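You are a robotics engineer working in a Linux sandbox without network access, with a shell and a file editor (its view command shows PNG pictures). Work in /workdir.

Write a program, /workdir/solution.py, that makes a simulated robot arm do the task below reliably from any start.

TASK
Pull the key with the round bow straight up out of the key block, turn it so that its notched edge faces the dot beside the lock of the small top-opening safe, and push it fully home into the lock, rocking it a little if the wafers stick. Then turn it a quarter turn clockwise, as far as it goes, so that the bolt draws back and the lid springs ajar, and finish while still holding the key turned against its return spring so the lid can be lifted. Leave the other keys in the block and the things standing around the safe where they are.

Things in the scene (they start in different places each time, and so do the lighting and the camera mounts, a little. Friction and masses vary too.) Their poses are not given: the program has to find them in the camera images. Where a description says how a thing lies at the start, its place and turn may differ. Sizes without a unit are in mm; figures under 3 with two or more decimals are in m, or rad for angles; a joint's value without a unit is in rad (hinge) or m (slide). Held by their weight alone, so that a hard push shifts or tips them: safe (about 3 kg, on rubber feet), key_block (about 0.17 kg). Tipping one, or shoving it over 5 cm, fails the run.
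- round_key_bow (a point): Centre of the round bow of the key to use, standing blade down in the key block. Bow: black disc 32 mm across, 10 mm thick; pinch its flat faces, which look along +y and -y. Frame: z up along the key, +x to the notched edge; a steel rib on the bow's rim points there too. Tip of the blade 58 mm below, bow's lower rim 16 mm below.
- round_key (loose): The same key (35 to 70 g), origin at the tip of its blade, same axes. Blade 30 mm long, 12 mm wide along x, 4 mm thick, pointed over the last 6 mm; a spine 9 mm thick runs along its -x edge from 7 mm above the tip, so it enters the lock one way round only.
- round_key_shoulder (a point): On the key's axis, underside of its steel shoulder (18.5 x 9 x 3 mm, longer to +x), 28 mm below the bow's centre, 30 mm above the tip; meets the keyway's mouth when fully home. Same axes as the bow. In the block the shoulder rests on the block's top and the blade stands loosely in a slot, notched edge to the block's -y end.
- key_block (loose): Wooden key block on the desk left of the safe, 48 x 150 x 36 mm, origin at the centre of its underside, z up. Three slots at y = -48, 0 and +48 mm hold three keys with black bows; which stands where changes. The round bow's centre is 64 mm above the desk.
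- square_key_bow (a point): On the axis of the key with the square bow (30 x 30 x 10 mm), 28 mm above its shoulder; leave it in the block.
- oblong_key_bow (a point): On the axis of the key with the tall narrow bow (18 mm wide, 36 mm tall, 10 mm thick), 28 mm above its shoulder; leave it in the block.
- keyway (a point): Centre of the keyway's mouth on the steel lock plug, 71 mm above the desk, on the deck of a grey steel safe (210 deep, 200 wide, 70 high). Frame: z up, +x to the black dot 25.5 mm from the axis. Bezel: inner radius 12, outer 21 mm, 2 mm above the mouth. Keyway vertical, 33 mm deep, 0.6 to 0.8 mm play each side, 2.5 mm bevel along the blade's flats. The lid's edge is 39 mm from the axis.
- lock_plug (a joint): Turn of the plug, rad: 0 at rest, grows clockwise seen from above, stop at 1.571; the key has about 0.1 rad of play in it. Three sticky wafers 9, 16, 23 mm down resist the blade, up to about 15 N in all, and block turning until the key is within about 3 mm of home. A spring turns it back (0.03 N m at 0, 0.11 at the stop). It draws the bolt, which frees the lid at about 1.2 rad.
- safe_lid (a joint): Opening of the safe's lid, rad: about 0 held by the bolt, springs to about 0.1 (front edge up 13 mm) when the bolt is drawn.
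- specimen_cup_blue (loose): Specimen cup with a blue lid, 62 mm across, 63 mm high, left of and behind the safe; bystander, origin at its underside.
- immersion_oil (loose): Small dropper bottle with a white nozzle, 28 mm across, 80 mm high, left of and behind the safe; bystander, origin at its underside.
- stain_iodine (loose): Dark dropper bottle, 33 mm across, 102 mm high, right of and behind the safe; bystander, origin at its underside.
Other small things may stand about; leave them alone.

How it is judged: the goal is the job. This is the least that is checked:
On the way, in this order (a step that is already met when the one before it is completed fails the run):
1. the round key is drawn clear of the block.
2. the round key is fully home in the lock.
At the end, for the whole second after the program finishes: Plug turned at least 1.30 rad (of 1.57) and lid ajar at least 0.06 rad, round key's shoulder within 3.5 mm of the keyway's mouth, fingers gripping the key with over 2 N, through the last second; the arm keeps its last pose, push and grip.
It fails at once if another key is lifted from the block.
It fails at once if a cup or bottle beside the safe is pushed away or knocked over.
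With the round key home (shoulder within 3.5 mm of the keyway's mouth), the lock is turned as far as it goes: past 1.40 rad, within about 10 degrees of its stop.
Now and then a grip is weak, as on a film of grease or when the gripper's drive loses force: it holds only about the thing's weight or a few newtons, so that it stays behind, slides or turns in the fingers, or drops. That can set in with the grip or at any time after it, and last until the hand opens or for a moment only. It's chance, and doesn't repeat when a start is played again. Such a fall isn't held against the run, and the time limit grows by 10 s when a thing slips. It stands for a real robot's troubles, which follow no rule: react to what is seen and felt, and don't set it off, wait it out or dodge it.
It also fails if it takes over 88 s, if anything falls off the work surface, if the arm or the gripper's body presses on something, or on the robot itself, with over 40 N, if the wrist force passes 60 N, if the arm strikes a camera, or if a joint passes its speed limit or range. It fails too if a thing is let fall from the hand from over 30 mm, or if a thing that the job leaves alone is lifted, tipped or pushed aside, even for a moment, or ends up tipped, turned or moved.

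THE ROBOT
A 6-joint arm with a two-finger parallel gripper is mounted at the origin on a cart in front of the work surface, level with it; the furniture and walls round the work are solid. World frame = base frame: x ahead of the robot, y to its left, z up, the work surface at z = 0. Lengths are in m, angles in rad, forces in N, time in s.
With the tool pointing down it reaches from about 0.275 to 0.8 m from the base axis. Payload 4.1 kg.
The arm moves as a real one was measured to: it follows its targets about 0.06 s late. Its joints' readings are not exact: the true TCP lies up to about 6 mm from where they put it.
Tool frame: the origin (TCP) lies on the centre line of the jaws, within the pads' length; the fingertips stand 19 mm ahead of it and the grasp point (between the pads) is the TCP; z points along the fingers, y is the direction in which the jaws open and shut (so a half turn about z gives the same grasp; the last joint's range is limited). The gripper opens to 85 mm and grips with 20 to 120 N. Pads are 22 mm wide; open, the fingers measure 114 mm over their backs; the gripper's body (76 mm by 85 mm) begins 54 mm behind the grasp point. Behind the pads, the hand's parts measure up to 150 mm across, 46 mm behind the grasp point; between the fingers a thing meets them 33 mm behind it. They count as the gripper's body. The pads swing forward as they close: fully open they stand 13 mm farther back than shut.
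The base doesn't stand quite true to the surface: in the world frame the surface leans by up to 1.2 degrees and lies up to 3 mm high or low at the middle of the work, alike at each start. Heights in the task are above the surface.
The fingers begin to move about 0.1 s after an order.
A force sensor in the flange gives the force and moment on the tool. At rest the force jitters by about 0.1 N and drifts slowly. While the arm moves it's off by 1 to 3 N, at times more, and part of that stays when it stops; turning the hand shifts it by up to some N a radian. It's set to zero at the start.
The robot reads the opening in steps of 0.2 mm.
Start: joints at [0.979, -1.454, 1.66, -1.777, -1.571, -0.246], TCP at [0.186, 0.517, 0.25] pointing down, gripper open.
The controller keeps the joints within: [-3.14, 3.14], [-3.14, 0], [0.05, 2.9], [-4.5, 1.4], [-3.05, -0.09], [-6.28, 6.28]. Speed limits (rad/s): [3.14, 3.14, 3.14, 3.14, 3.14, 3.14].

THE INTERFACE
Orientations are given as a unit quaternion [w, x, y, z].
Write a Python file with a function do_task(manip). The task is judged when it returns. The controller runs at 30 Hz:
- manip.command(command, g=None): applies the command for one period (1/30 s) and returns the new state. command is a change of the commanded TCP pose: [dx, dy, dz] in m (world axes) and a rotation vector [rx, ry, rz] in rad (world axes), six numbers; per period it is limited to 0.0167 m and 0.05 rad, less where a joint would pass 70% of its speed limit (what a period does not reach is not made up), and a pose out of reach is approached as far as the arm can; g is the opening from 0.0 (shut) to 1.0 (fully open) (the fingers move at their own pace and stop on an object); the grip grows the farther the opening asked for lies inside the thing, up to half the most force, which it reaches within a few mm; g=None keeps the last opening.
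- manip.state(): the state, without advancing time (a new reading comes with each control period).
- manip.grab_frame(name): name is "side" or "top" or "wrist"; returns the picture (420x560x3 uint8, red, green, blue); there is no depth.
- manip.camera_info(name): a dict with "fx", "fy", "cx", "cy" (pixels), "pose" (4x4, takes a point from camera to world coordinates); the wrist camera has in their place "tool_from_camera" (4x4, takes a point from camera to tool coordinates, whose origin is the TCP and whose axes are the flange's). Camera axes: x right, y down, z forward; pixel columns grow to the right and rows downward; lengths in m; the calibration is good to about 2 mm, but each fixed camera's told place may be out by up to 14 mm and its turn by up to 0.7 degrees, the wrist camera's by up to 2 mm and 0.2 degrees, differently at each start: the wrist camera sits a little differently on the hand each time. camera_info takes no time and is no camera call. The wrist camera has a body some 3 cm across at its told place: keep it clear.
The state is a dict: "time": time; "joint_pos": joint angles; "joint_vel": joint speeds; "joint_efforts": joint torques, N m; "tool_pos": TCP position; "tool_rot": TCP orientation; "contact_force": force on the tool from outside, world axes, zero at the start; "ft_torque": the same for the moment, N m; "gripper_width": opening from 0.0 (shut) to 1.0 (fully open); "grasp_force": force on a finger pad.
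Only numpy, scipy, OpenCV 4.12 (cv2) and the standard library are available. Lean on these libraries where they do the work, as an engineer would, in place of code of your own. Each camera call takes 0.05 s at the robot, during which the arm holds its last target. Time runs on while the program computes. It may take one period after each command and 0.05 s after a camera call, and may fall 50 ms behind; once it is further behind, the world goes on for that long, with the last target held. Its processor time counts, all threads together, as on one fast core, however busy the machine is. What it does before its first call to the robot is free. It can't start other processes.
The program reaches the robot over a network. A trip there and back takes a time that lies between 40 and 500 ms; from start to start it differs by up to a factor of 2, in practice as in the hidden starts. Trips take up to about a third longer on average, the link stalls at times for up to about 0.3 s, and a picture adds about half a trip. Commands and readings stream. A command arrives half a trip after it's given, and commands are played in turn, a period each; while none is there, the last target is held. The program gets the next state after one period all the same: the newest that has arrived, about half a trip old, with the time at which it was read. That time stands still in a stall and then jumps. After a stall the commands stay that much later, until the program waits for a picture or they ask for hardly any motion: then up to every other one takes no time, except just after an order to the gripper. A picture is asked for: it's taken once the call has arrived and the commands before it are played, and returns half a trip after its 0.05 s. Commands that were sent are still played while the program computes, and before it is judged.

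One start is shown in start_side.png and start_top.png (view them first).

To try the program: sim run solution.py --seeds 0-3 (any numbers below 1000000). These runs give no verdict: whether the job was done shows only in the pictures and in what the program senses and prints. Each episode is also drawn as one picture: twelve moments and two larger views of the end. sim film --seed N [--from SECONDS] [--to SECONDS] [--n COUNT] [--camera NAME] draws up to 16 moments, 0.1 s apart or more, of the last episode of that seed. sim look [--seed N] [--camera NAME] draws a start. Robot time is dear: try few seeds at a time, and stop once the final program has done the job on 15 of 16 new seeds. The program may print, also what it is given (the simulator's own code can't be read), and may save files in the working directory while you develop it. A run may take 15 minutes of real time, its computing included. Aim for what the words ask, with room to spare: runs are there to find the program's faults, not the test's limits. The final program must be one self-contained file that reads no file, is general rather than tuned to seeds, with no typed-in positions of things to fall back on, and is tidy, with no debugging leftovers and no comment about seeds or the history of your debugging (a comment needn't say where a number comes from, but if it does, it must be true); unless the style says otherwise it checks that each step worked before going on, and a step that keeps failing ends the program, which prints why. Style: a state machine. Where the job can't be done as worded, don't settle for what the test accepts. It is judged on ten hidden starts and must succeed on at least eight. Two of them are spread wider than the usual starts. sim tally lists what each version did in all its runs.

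View /workdir/start_side.png

View /workdir/start_top.png

```bash
cd /workdir; ls -la; sim --help; sim run --help; sim look --help; sim film --help; nproc; python3 -V
```

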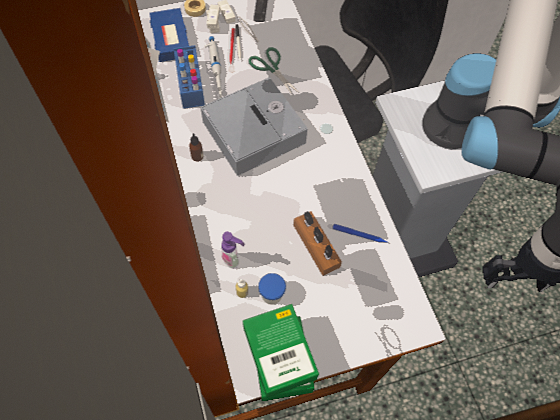

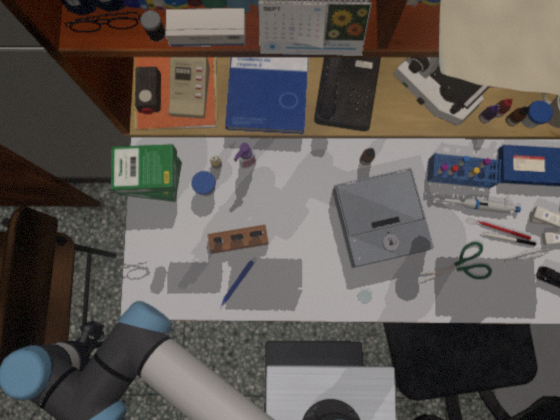

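```text
total 768
drwxr-xr-x  3 agent agent   4096 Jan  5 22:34 .
drwxr-xr-x 23 root  root    4096 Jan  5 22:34 ..
drwxr-xr-x  2 agent agent   4096 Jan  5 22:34 pics
-rw-r--r--  1 agent agent 394268 Jan  1  1970 start_side.png
-rw-r--r--  1 agent agent 375747 Jan  1  1970 start_top.png
usage: sim [-h] {run,look,film,tally} ...

positional arguments:
  {run,look,film,tally}

options:
  -h, --help            show this help message and exit
usage: sim run [-h] [--seeds SEEDS] [--film] program

positional arguments:
  program

options:
  -h, --help     show this help message and exit
  --seeds SEEDS
  --film
usage: sim look [-h] [--seed SEED] [--camera CAMERA]

options:
  -h, --help       show this help message and exit
  --seed SEED
  --camera CAMERA
usage: sim film [-h] [--seed SEED] [--from START] [--to STOP] [--n N]
                [--camera CAMERA]

options:
  -h, --help       show this help message and exit
  --seed SEED
  --from START
  --to STOP
  --n N
  --camera CAMERA
4
Python 3.13.15
```

```bash
cd /workdir; for s in 0 1 2 3; do sim look --seed $s; done; sim look --seed 0 --camera wrist; sim look --seed 0 --camera top; ls -la pics; sim tally; python3 -c "import cv2,scipy,matplotlib;print(1)"
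```

```text
picture: /workdir/pics/look_1.png
picture: /workdir/pics/look_2.png
picture: /workdir/pics/look_3.png
picture: /workdir/pics/look_4.png
picture: /workdir/pics/look_5.png
picture: /workdir/pics/look_6.png
total 2272
drwxr-xr-x 2 agent agent   4096 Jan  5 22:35 .
drwxr-xr-x 3 agent agent   4096 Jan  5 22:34 ..
-rw-r--r-- 1 agent agent 390379 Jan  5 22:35 look_1.png
-rw-r--r-- 1 agent agent 393466 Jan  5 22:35 look_2.png
-rw-r--r-- 1 agent agent 389805 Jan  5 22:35 look_3.png
-rw-r--r-- 1 agent agent 396352 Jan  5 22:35 look_4.png
-rw-r--r-- 1 agent agent 353084 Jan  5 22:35 look_5.png
-rw-r--r-- 1 agent agent 380007 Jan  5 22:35 look_6.png
no runs yet
Traceback (most recent call last):
  File "<string>", line 1, in <module>
    import cv2,scipy,matplotlib;print(1)
    ^^^^^^^^^^^^^^^^^^^^^^^^^^^
ModuleNotFoundError: No module named 'matplotlib'
```

```bash
cd /workdir; for s in 1 2 3 4 5 6 7 8 9 10 11; do sim look --seed $s --camera top; done >/dev/null; python3 -c "
import cv2,numpy as np
im=[cv2.imread(f'pics/look_{i}.png') for i in range(6,18)]
cv2.imwrite('m.png',np.vstack([np.hstack(im[i:i+3]) for i in range(0,12,3)]))
im=[cv2.imread(f'pics/look_{i}.png') for i in range(1,7)]
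cv2.imwrite('m2.png',np.vstack([np.hstack(im[i:i+3]) for i in range(0,6,3)]))
"
```

View /workdir/m.png

View /workdir/m2.png

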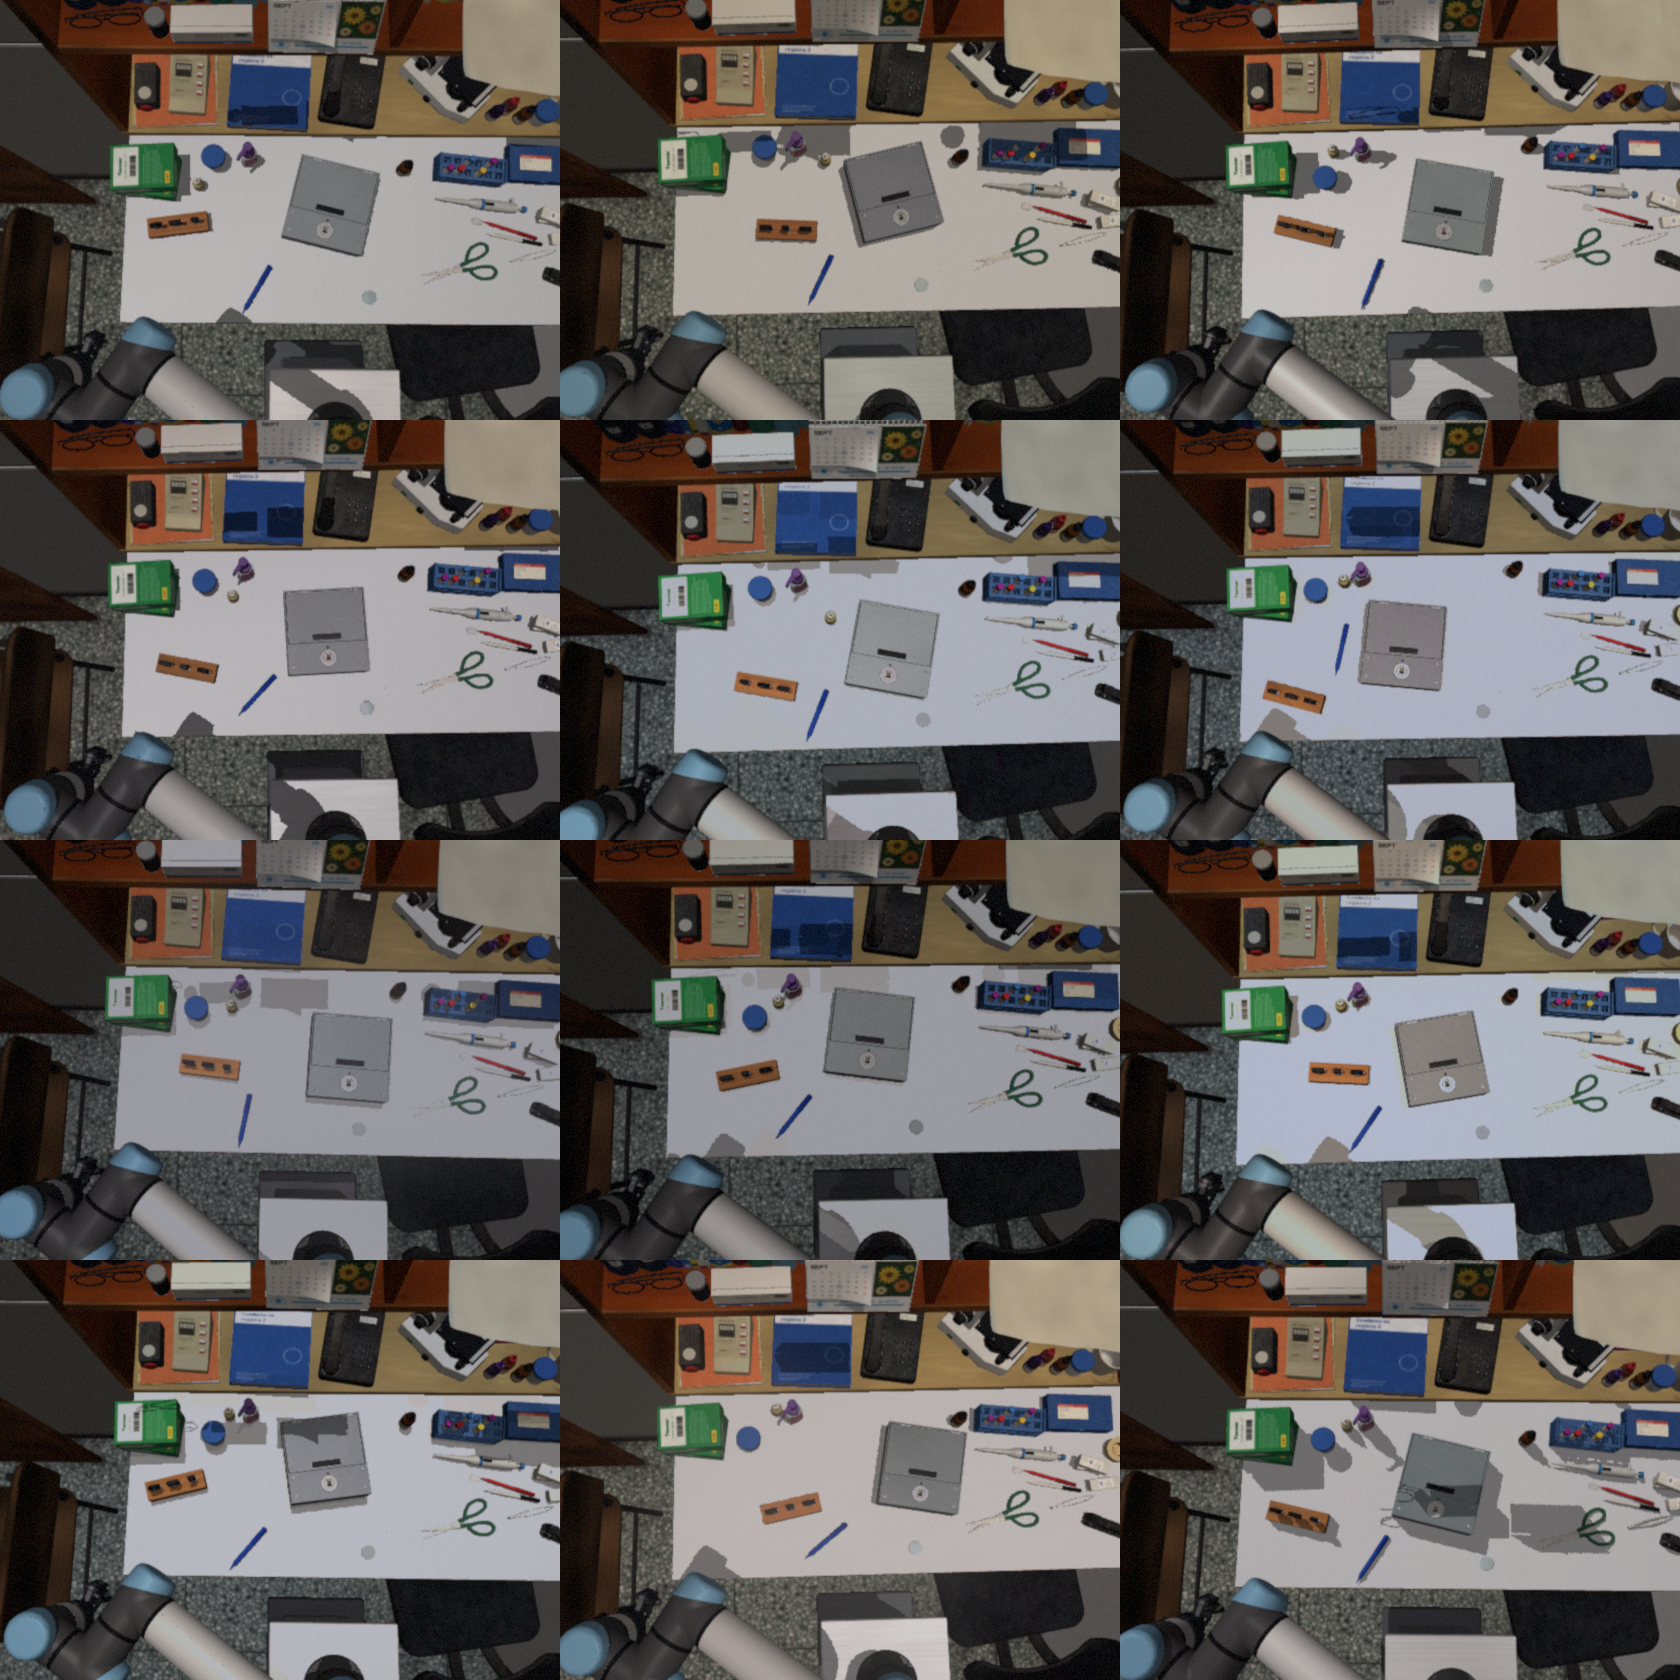

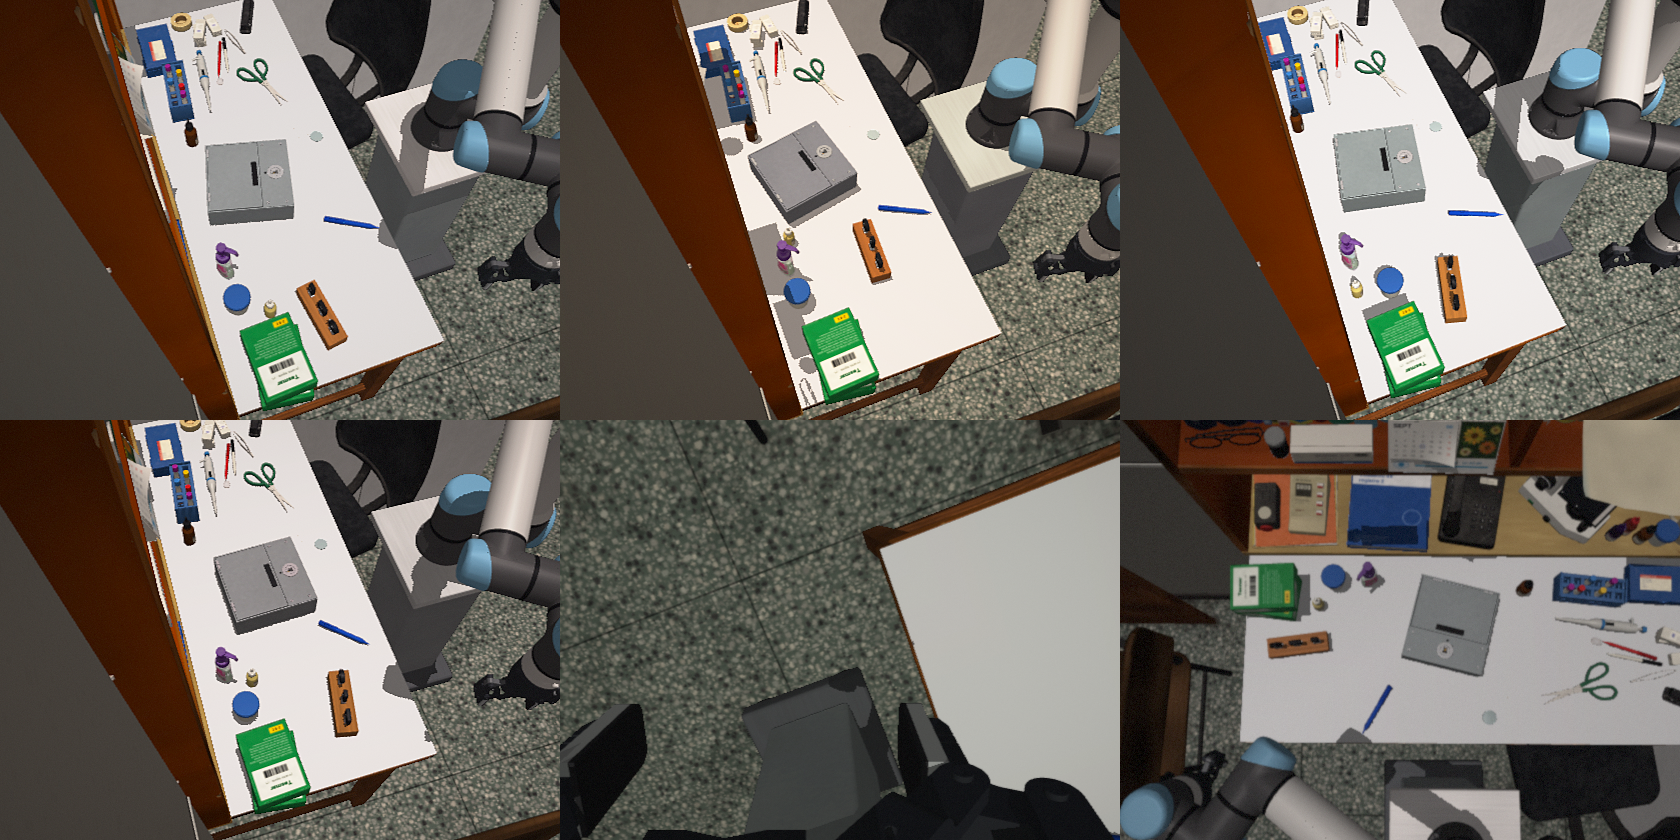

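```bash
cd /workdir; mkdir -p d; cat > probe.py <<'E'
import numpy as np, cv2, pickle
def do_task(m):
    np.set_printoptions(precision=4,suppress=True)
    for n in ('side','top','wrist'): print(n,m.camera_info(n))
    print(m.state())
    pickle.dump({n:m.camera_info(n) for n in ('side','top','wrist')},open('/workdir/d/cams.pkl','wb'))
    for i in range(3):
        m.grab_frame('top'); print(m.state()['time'])
    for i in range(10):
        print(m.command([0]*6)['time'])
E
sim run probe.py --seeds 0; ls d
```

```text
seed 0: ran (2.95 s)
  peaks (forces smoothed over 0.04 s; joint_speed as a share of its limit): {'wrist_N': 0.03, 'joint_speed': 0.0}
  printed:
    side {'fx': 552.0110368592646, 'fy': 552.0110368592646, 'cx': 270.88829247904204, 'cy': 206.6532797812354, 'pose': array([[-0.9461,  0.2742, -0.1725,  0.7506],
           [ 0.3235,  0.8289, -0.4563,  0.7307],
           [ 0.0179, -0.4875, -0.8729,  1.2223],
           [ 0.    ,  0.    ,  0.    ,  1.    ]])}
    top {'fx': 537.0166106608048, 'fy': 537.0166106608048, 'cx': 271.7615550219842, 'cy': 206.0770212705373, 'pose': array([[-0.0031, -0.9886,  0.1505,  0.3538],
           [-1.    ,  0.0043,  0.0076,  0.1451],
           [-0.0082, -0.1504, -0.9886,  1.3767],
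           [ 0.    ,  0.    ,  0.    ,  1.    ]])}
    wrist {'fx': 422.6645376140227, 'fy': 422.6645376140227, 'cx': 274.022782528259, 'cy': 212.29838756376682, 'tool_from_camera': array([[-0.0002, -0.9629, -0.27  ,  0.0701],
           [ 1.    ,  0.0001, -0.0009,  0.0209],
           [ 0.0009, -0.27  ,  0.9629, -0.123 ],
           [ 0.    ,  0.    ,  0.    ,  1.    ]])}
    {'time': 0.0, 'joint_pos': array([ 0.9789, -1.4535,  1.66  , -1.7773, -1.5708, -0.2462]), 'joint_vel': array([ 0.0015, -0.0011, -0.004 , -0.0009, -0.0036,  0.0001]), 'joint_efforts': array([ -0.4481, -27.9753, -22.6649,  -2.5231,  -0.0271,   0.0018]), 'tool_pos': array([0.1864, 0.5174, 0.2503]), 'tool_rot': array([ 0.    ,  0.8182,  0.5749, -0.    ]), 'contact_force': array([0., 0., 0.]), 'ft_torque': array([-0.0001, -0.0013,  0.0008]), 'grasp_force': 0.0, 'gripper_width': 1.0001405152224825}
    0.2667
    0.6583
    1.0917
    1.125
    1.1583
    1.1917
    1.225
    1.2417
    1.275
    1.3083
    1.3333
    1.3667
    1.4167
seed 0 drawn, picture: /workdir/pics/film_1_0.png
1 run
cams.pkl
```

```bash
cd /workdir; for s in $(seq 12 41); do sim look --seed $s --camera top; done | tail -1; cat > t1.py <<'E'
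import cv2,numpy as np,pickle
c=pickle.load(open('d/cams.pkl','rb'))['top']
K=np.array([[c['fx'],0,c['cx']],[0,c['fy'],c['cy']],[0,0,1]])
P=K@np.linalg.inv(c['pose'])[:3]
def rect(im,z,x0,y0,s,n):
    M=np.array([[0,-s,x0],[-s,0,y0],[0,0,z],[0,0,1]])
    return cv2.warpPerspective(im,P@M,n,flags=cv2.INTER_CUBIC|cv2.WARP_INVERSE_MAP)
cv2.imwrite('m.png',np.vstack([rect(cv2.imread(f'pics/look_{i}.png'),.07,.75,.6,.0006,(1400,700)) for i in (9,17)]))
im=[cv2.imread(f'pics/look_{i}.png')[100:340,80:480] for i in range(18,48)]
cv2.imwrite('m2.png',np.vstack([np.hstack(im[i:i+5]) for i in range(0,30,5)]))
E
python3 t1.py
```

View /workdir/m.png

View /workdir/m2.png

```text
picture: /workdir/pics/look_47.png
```

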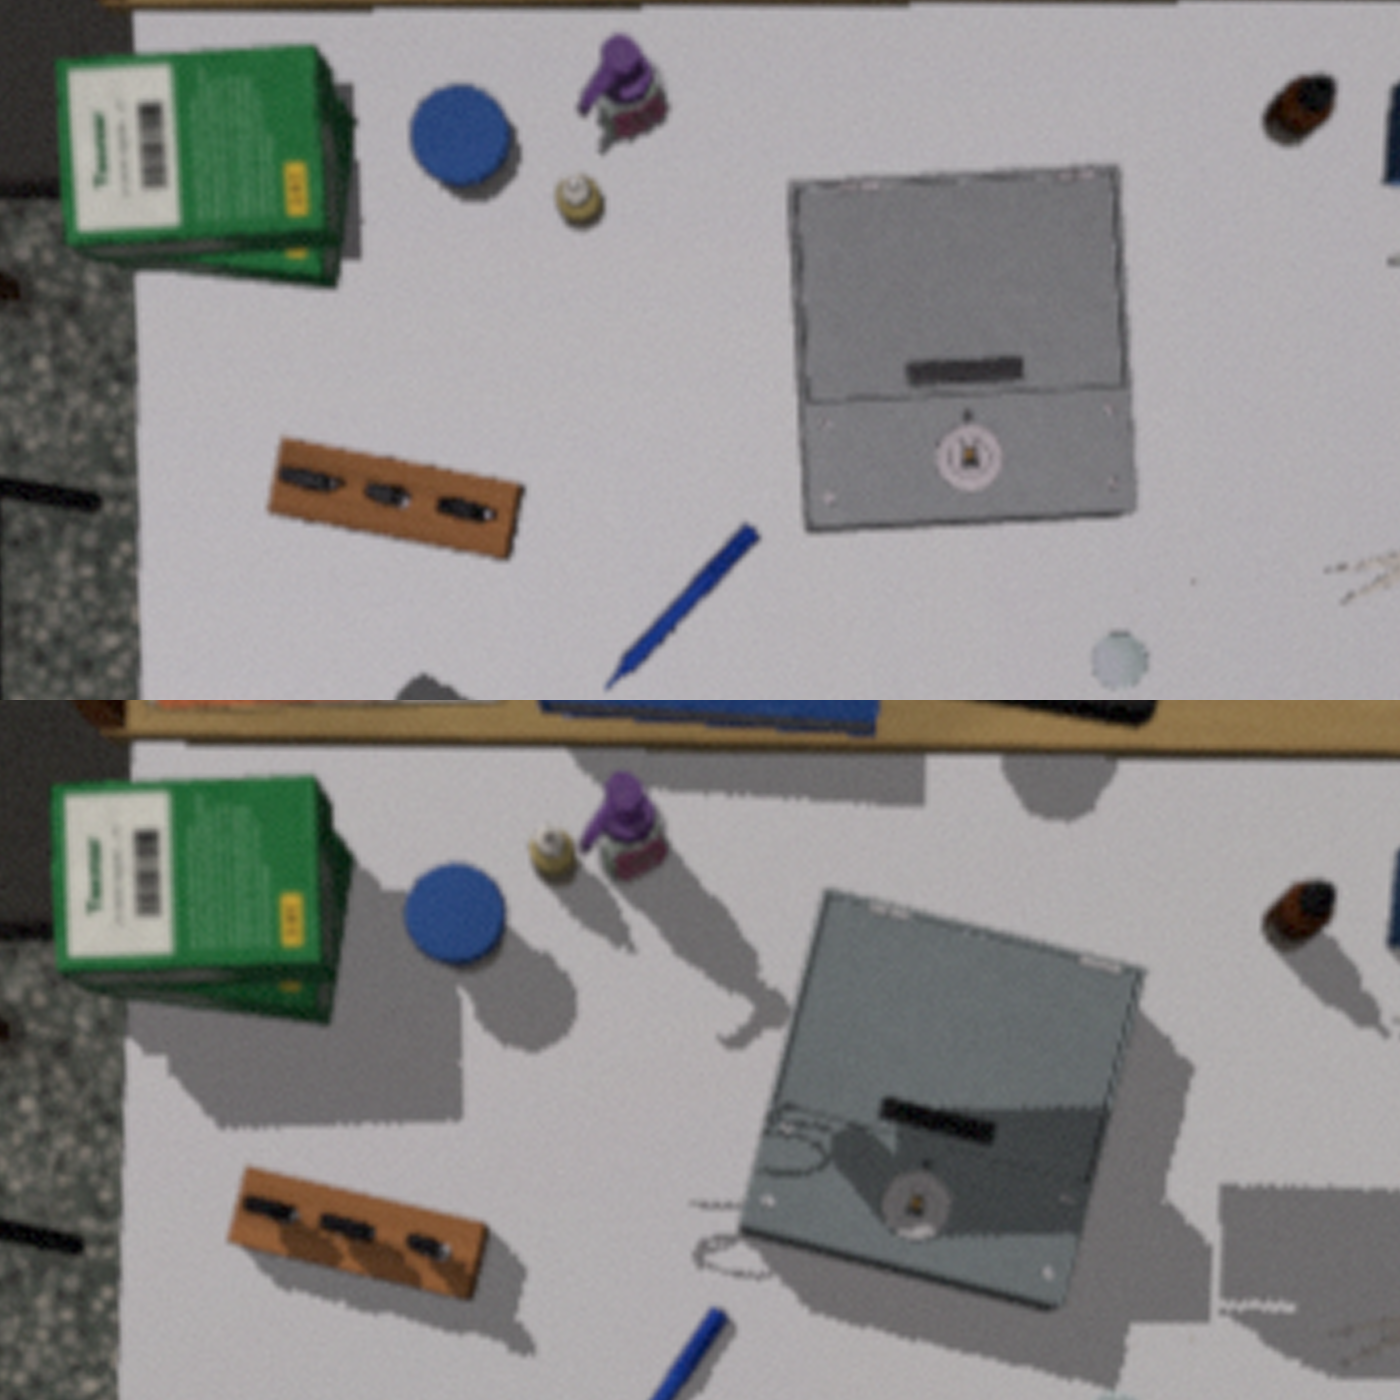

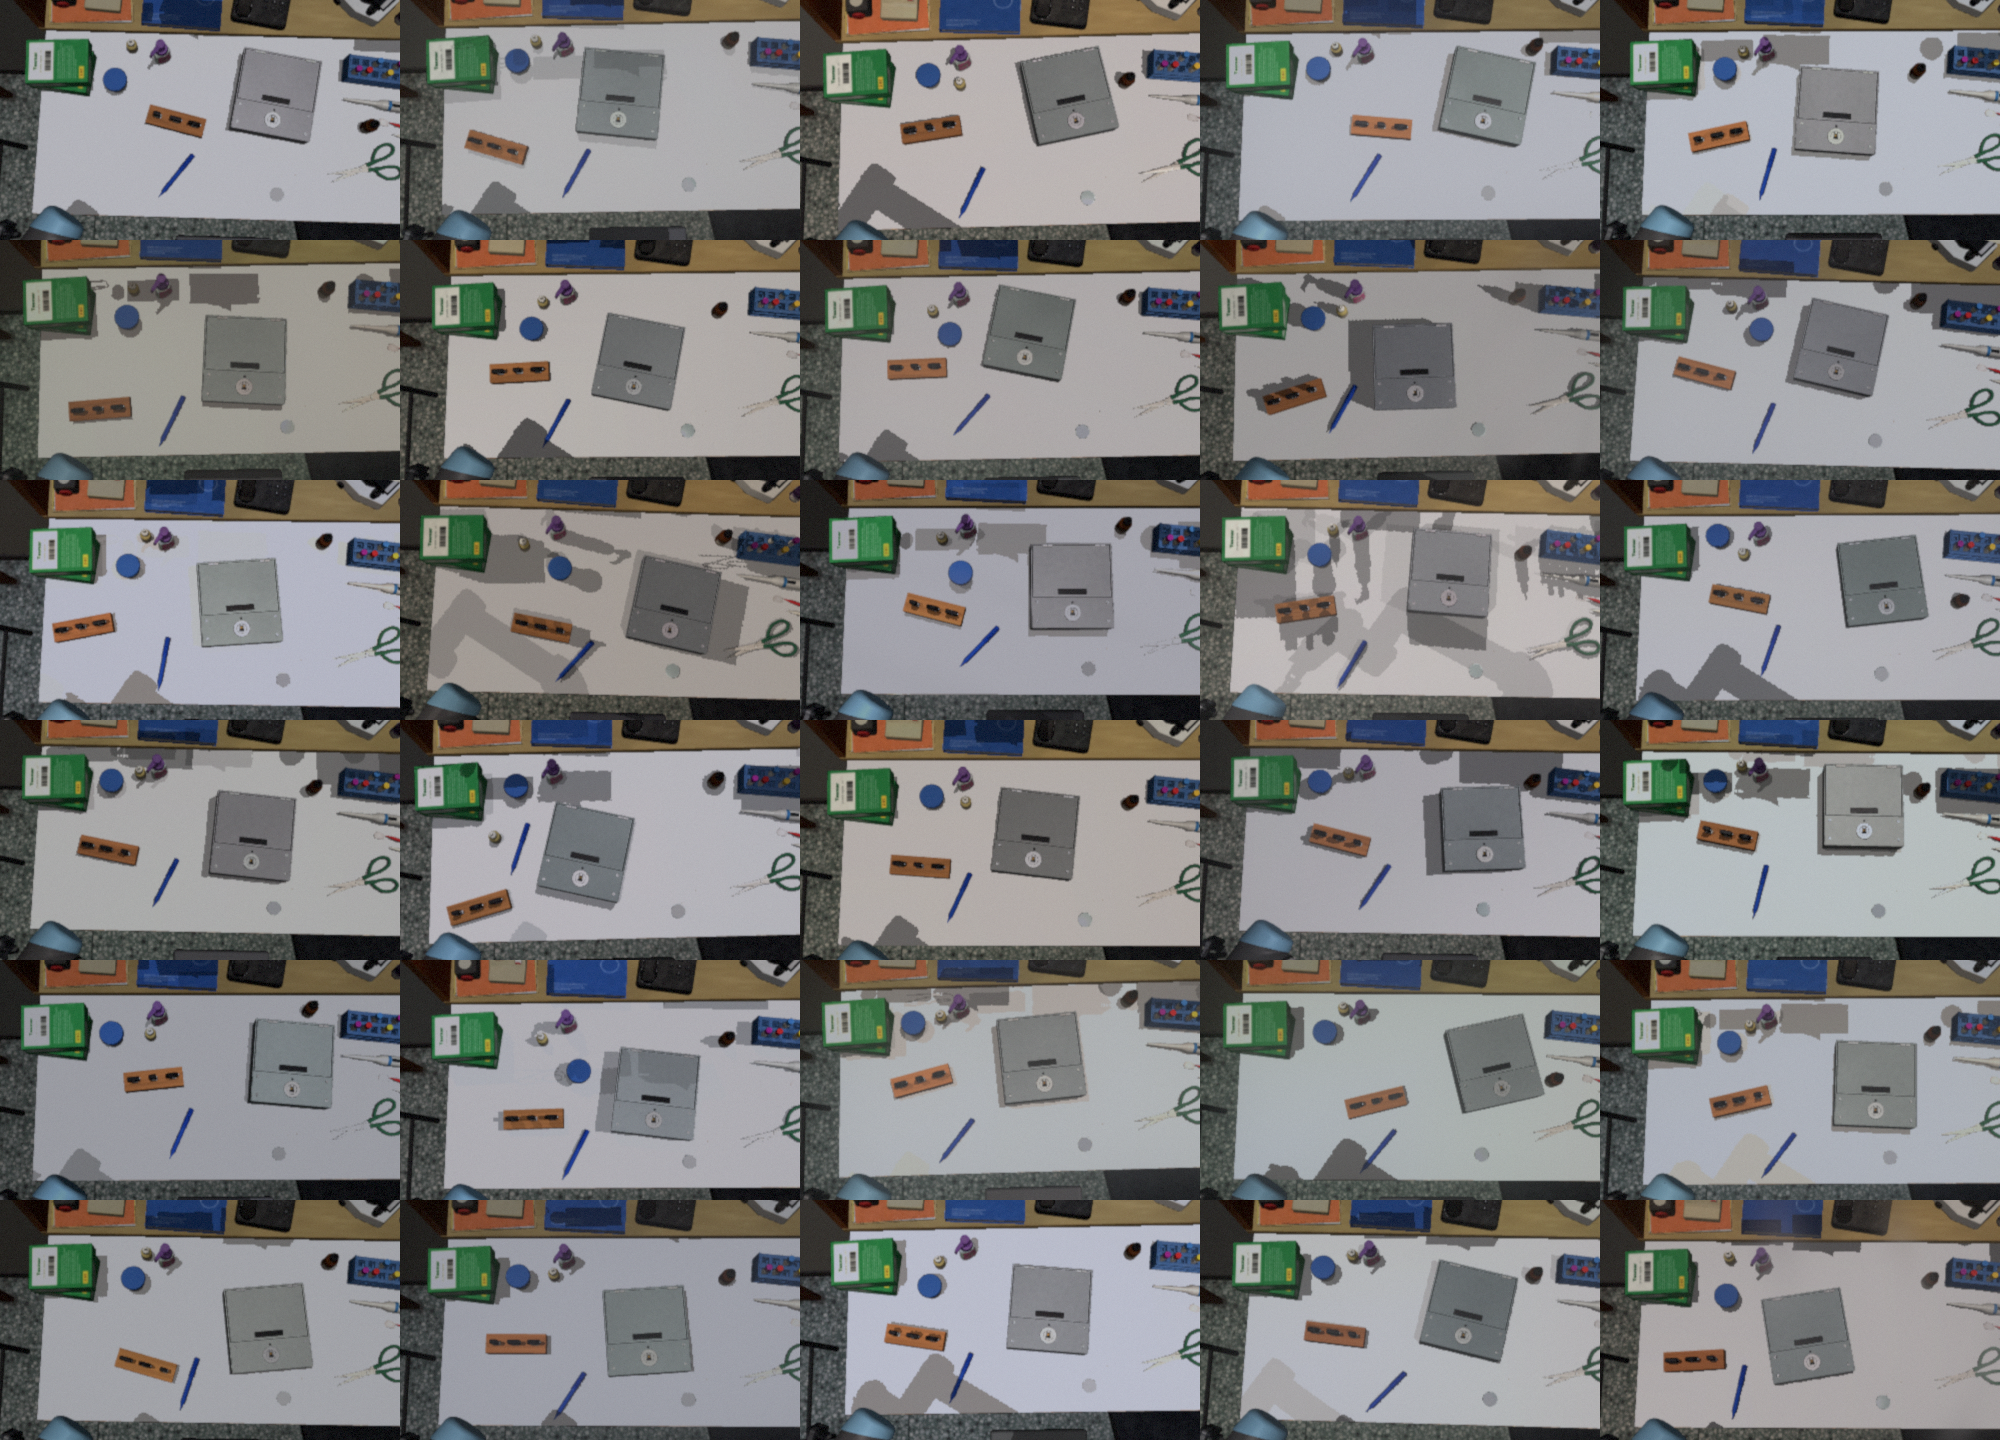

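```bash
cd /workdir; cat > base.py <<'E'
import cv2
import numpy as np
from scipy.spatial.transform import Rotation as Rot
DT=1/30
def down(yaw):
    return Rot.from_euler('z',yaw)*Rot.from_euler('x',np.pi)
def unit(a): return np.array([np.cos(a),np.sin(a),0.])
class View:
    def __init__(s,image,info,pose):
        s.image=image; s.pose=pose
        s.K=np.array([[info['fx'],0,info['cx']],[0,info['fy'],info['cy']],[0,0,1]])
        s.P=s.K@np.linalg.inv(pose)[:3]
    def project(s,p):
        q=np.asarray(p)@s.P[:,:3].T+s.P[:,3]
        return q[...,:2]/q[...,2:]
    def plan(s,centre,half,step,u=(1,0,0),v=(0,1,0)):
        u=np.array(u,float);v=np.array(v,float)
        n=[int(round(h/step)) for h in half]
        M=np.column_stack([u*step,v*step,centre-step*(n[0]*u+n[1]*v)])
        H=s.P@np.vstack([M,[0,0,1]])
        return cv2.warpPerspective(s.image,H,(2*n[0]+1,2*n[1]+1),flags=cv2.INTER_LINEAR|cv2.WARP_INVERSE_MAP,borderMode=cv2.BORDER_REPLICATE),M
def wood(im):
    h,s,v=cv2.split(cv2.cvtColor(im,cv2.COLOR_RGB2HSV))
    return ((h>=4)&(h<=22)&(s>70)&(v>35)).astype(np.uint8)
def find_block(view):
    step=.002
    im,M=view.plan(np.array([.5,0,.036]),(.35,.8),step)
    m=cv2.morphologyEx(wood(im),cv2.MORPH_CLOSE,np.ones((5,5),np.uint8))
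    best=None
    for c in cv2.findContours(m,cv2.RETR_EXTERNAL,cv2.CHAIN_APPROX_NONE)[0]:
        (u,v),(a,b),ang=cv2.minAreaRect(c)
        if a>b: a,b,ang=b,a,ang+90
        e=abs(a*step-.05)+abs(b*step-.15)+.05*(1-cv2.contourArea(c)/max(a*b,1))
        if best is None or e<best[0]: best=(e,M@[u,v,1],(np.radians(ang)+np.pi/2)%np.pi-np.pi/2)
    return best
def detail(g,s):
    g=np.log(g.astype(np.float32)+10)
    return cv2.GaussianBlur(g,(0,0),.7)-cv2.GaussianBlur(g,(0,0),s)
def find_safe(view):
    step=.003
    im,M=view.plan(np.array([.55,0,.071]),(.33,.6),step)
    g=detail(cv2.cvtColor(im,cv2.COLOR_RGB2GRAY),4)
    n=26
    X,Y=np.meshgrid(*[np.arange(-n,n+1)*step]*2); r=np.hypot(X,Y)
    best=(-1,)
    for yaw in np.radians(np.arange(-180,180,6)):
        x=X*np.cos(yaw)+Y*np.sin(yaw);y=-X*np.sin(yaw)+Y*np.cos(yaw)
        t=np.full(X.shape,115.);t[x<-.042]=170;t[r<.021]=165;t[r<.006]=60;t[(abs(x-.052)<.007)&(abs(y)<.035)]=35
        _,sc,_,(u,v)=cv2.minMaxLoc(cv2.matchTemplate(g,detail(t,4),cv2.TM_CCOEFF_NORMED))
        if sc>best[0]: best=(sc,M@[u+n,v+n,1],yaw)
    return best
class Arm:
    def __init__(s,m):
        s.m=m;s.st=m.state();s.pos=np.array(s.st['tool_pos']);s.rot=s.rread()
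        s.info=m.camera_info('wrist')
    def rread(s): return Rot.from_quat(np.roll(s.st['tool_rot'],-1))
    def step(s,p=None,r=None,g=None):
        p=s.pos if p is None else p; r=s.rot if r is None else r
        s.st=s.m.command(np.r_[p-s.pos,(r*s.rot.inv()).as_rotvec()],g); s.pos,s.rot=np.array(p),r
    def move(s,p,r,v=.3,w=1.2,g=None):
        p0,r0=s.pos,s.rot;rv=(r*r0.inv()).as_rotvec();d=np.linalg.norm(p-p0)
        T=max(1.5*d/v,1.5*np.linalg.norm(rv)/w,np.sqrt(6*d/1.5),.2);n=int(np.ceil(T/DT))
        for i in range(1,n+1):
            t=i/n;t=t*t*(3-2*t);s.step(p0+t*(p-p0),Rot.from_rotvec(t*rv)*r0,g)
    def wait(s,T,g=None):
        for i in range(int(T/DT)): s.step(g=g)
E
cat > t2.py <<'E'
from base import *
import pickle,time
c=pickle.load(open('d/cams.pkl','rb'))['top']
np.set_printoptions(precision=3,suppress=True)
for i in range(6,48):
    v=View(cv2.imread(f'pics/look_{i}.png')[...,::-1].copy(),c,c['pose']);t=time.time()
    b=find_block(v);s=find_safe(v)
    print(i-6,np.r_[b],np.r_[s],round(time.time()-t,2))
E
python3 t2.py
```

```text
0 [0.008 0.512 0.392 0.036 0.127] [ 0.785  0.493  0.027  0.071 -0.314] 0.05
1 [ 0.006  0.499  0.27   0.036 -0.038] [ 0.786  0.526 -0.012  0.071  0.209] 0.05
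2 [ 0.007  0.497  0.375  0.036 -0.245] [ 0.843  0.49   0.03   0.071 -0.209] 0.05
3 [ 0.007  0.454  0.369  0.036 -0.189] [0.845 0.475 0.018 0.071 0.105] 0.05
4 [ 0.008  0.408  0.321  0.036 -0.17 ] [ 0.847  0.433  0.021  0.071 -0.209] 0.04
5 [ 0.007  0.382  0.399  0.036 -0.262] [ 0.882  0.442  0.132  0.071 -0.105] 0.04
6 [ 0.006  0.507  0.313  0.036 -0.124] [ 0.833  0.46  -0.03   0.071 -0.105] 0.04
7 [0.007 0.486 0.367 0.036 0.205] [0.787 0.622 0.057 0.071 3.037] 0.05
8 [ 0.005  0.49   0.289  0.036 -0.05 ] [0.889 0.46  0.021 0.071 0.209] 0.04
9 [0.004 0.511 0.398 0.036 0.234] [ 0.743  0.409  0.234  0.071 -2.304] 0.04
10 [0.007 0.453 0.258 0.036 0.227] [ 0.818  0.484 -0.06   0.071 -0.105] 0.04
11 [ 0.009  0.432  0.391  0.036 -0.236] [ 0.751  0.445  0.048  0.071 -0.209] 0.04
12 [ 0.009  0.521  0.197  0.036 -0.261] [ 0.776  0.619 -0.063  0.071  2.932] 0.04
13 [ 0.008  0.456  0.396  0.036 -0.284] [ 0.77   0.52   0.093  0.071 -0.105] 0.04
14 [0.006 0.499 0.309 0.036 0.15 ] [ 0.871  0.517 -0.051  0.071  0.209] 0.04
15 [ 0.004  0.506  0.183  0.036 -0.089] [0.717 0.379 0.159 0.071 1.047] 0.04
16 [0.004 0.482 0.339 0.036 0.214] [ 0.77   0.478  0.051  0.071 -0.105] 0.04
17 [0.008 0.401 0.385 0.036 0.077] [ 0.733  0.556  0.027  0.071 -3.142] 0.04
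18 [0.004 0.493 0.338 0.036 0.048] [ 0.873  0.454  0.057  0.071 -0.209] 0.04
19 [0.006 0.503 0.344 0.036 0.045] [ 0.762  0.523  0.075  0.071 -0.209] 0.04
20 [0.005 0.433 0.4   0.036 0.31 ] [0.908 0.439 0.099 0.071 0.   ] 0.04
21 [ 0.006  0.491  0.376  0.036 -0.261] [0.683 0.589 0.024 0.071 2.932] 0.04
22 [0.006 0.455 0.428 0.036 0.183] [0.906 0.448 0.033 0.071 0.105] 0.04
23 [ 0.004  0.454  0.283  0.036 -0.197] [ 0.844  0.442 -0.033  0.071 -0.209] 0.04
24 [ 0.006  0.5    0.301  0.036 -0.255] [ 0.813  0.487 -0.042  0.071  0.   ] 0.04
25 [0.004 0.501 0.374 0.036 0.149] [ 0.791  0.523  0.018  0.071 -0.105] 0.04
26 [ 0.006  0.527  0.288  0.036 -0.197] [ 0.861  0.502 -0.075  0.071  0.105] 0.04
27 [ 0.005  0.499  0.367  0.036 -0.207] [ 0.777  0.463  0.012  0.071 -0.105] 0.04
28 [0.008 0.357 0.435 0.036 0.286] [ 0.799  0.424  0.183  0.071 -0.209] 0.05
29 [ 0.005  0.458  0.336  0.036 -0.079] [ 0.85   0.472  0.057  0.071 -0.105] 0.04
30 [ 0.005  0.525  0.287  0.036 -0.259] [ 0.808  0.484 -0.069  0.071  0.   ] 0.04
31 [ 0.004  0.535  0.319  0.036 -0.197] [ 0.742  0.643 -0.021  0.071 -3.142] 0.04
32 [0.005 0.525 0.253 0.036 0.1  ] [ 0.781  0.493 -0.087  0.071 -0.105] 0.04
33 [0.006 0.427 0.302 0.036 0.027] [ 0.885  0.421  0.006  0.071 -0.105] 0.04
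34 [0.004 0.522 0.334 0.036 0.266] [0.75  0.508 0.027 0.071 0.105] 0.04
35 [0.007 0.468 0.197 0.036 0.237] [ 0.886  0.496 -0.111  0.071  0.209] 0.04
36 [0.005 0.47  0.285 0.036 0.227] [ 0.767  0.442 -0.048  0.071  0.   ] 0.04
37 [ 0.006  0.41   0.271  0.036 -0.278] [ 0.906  0.433 -0.036  0.071  0.105] 0.04
38 [0.004 0.464 0.345 0.036 0.   ] [0.876 0.427 0.015 0.071 0.105] 0.04
39 [ 0.005  0.481  0.348  0.036 -0.151] [ 0.899  0.481  0.021  0.071 -0.105] 0.04
40 [ 0.005  0.488  0.299  0.036 -0.124] [ 0.67   0.478 -0.018  0.071 -0.209] 0.04
41 [0.008 0.423 0.399 0.036 0.051] [0.782 0.415 0.108 0.071 0.105] 0.04
```

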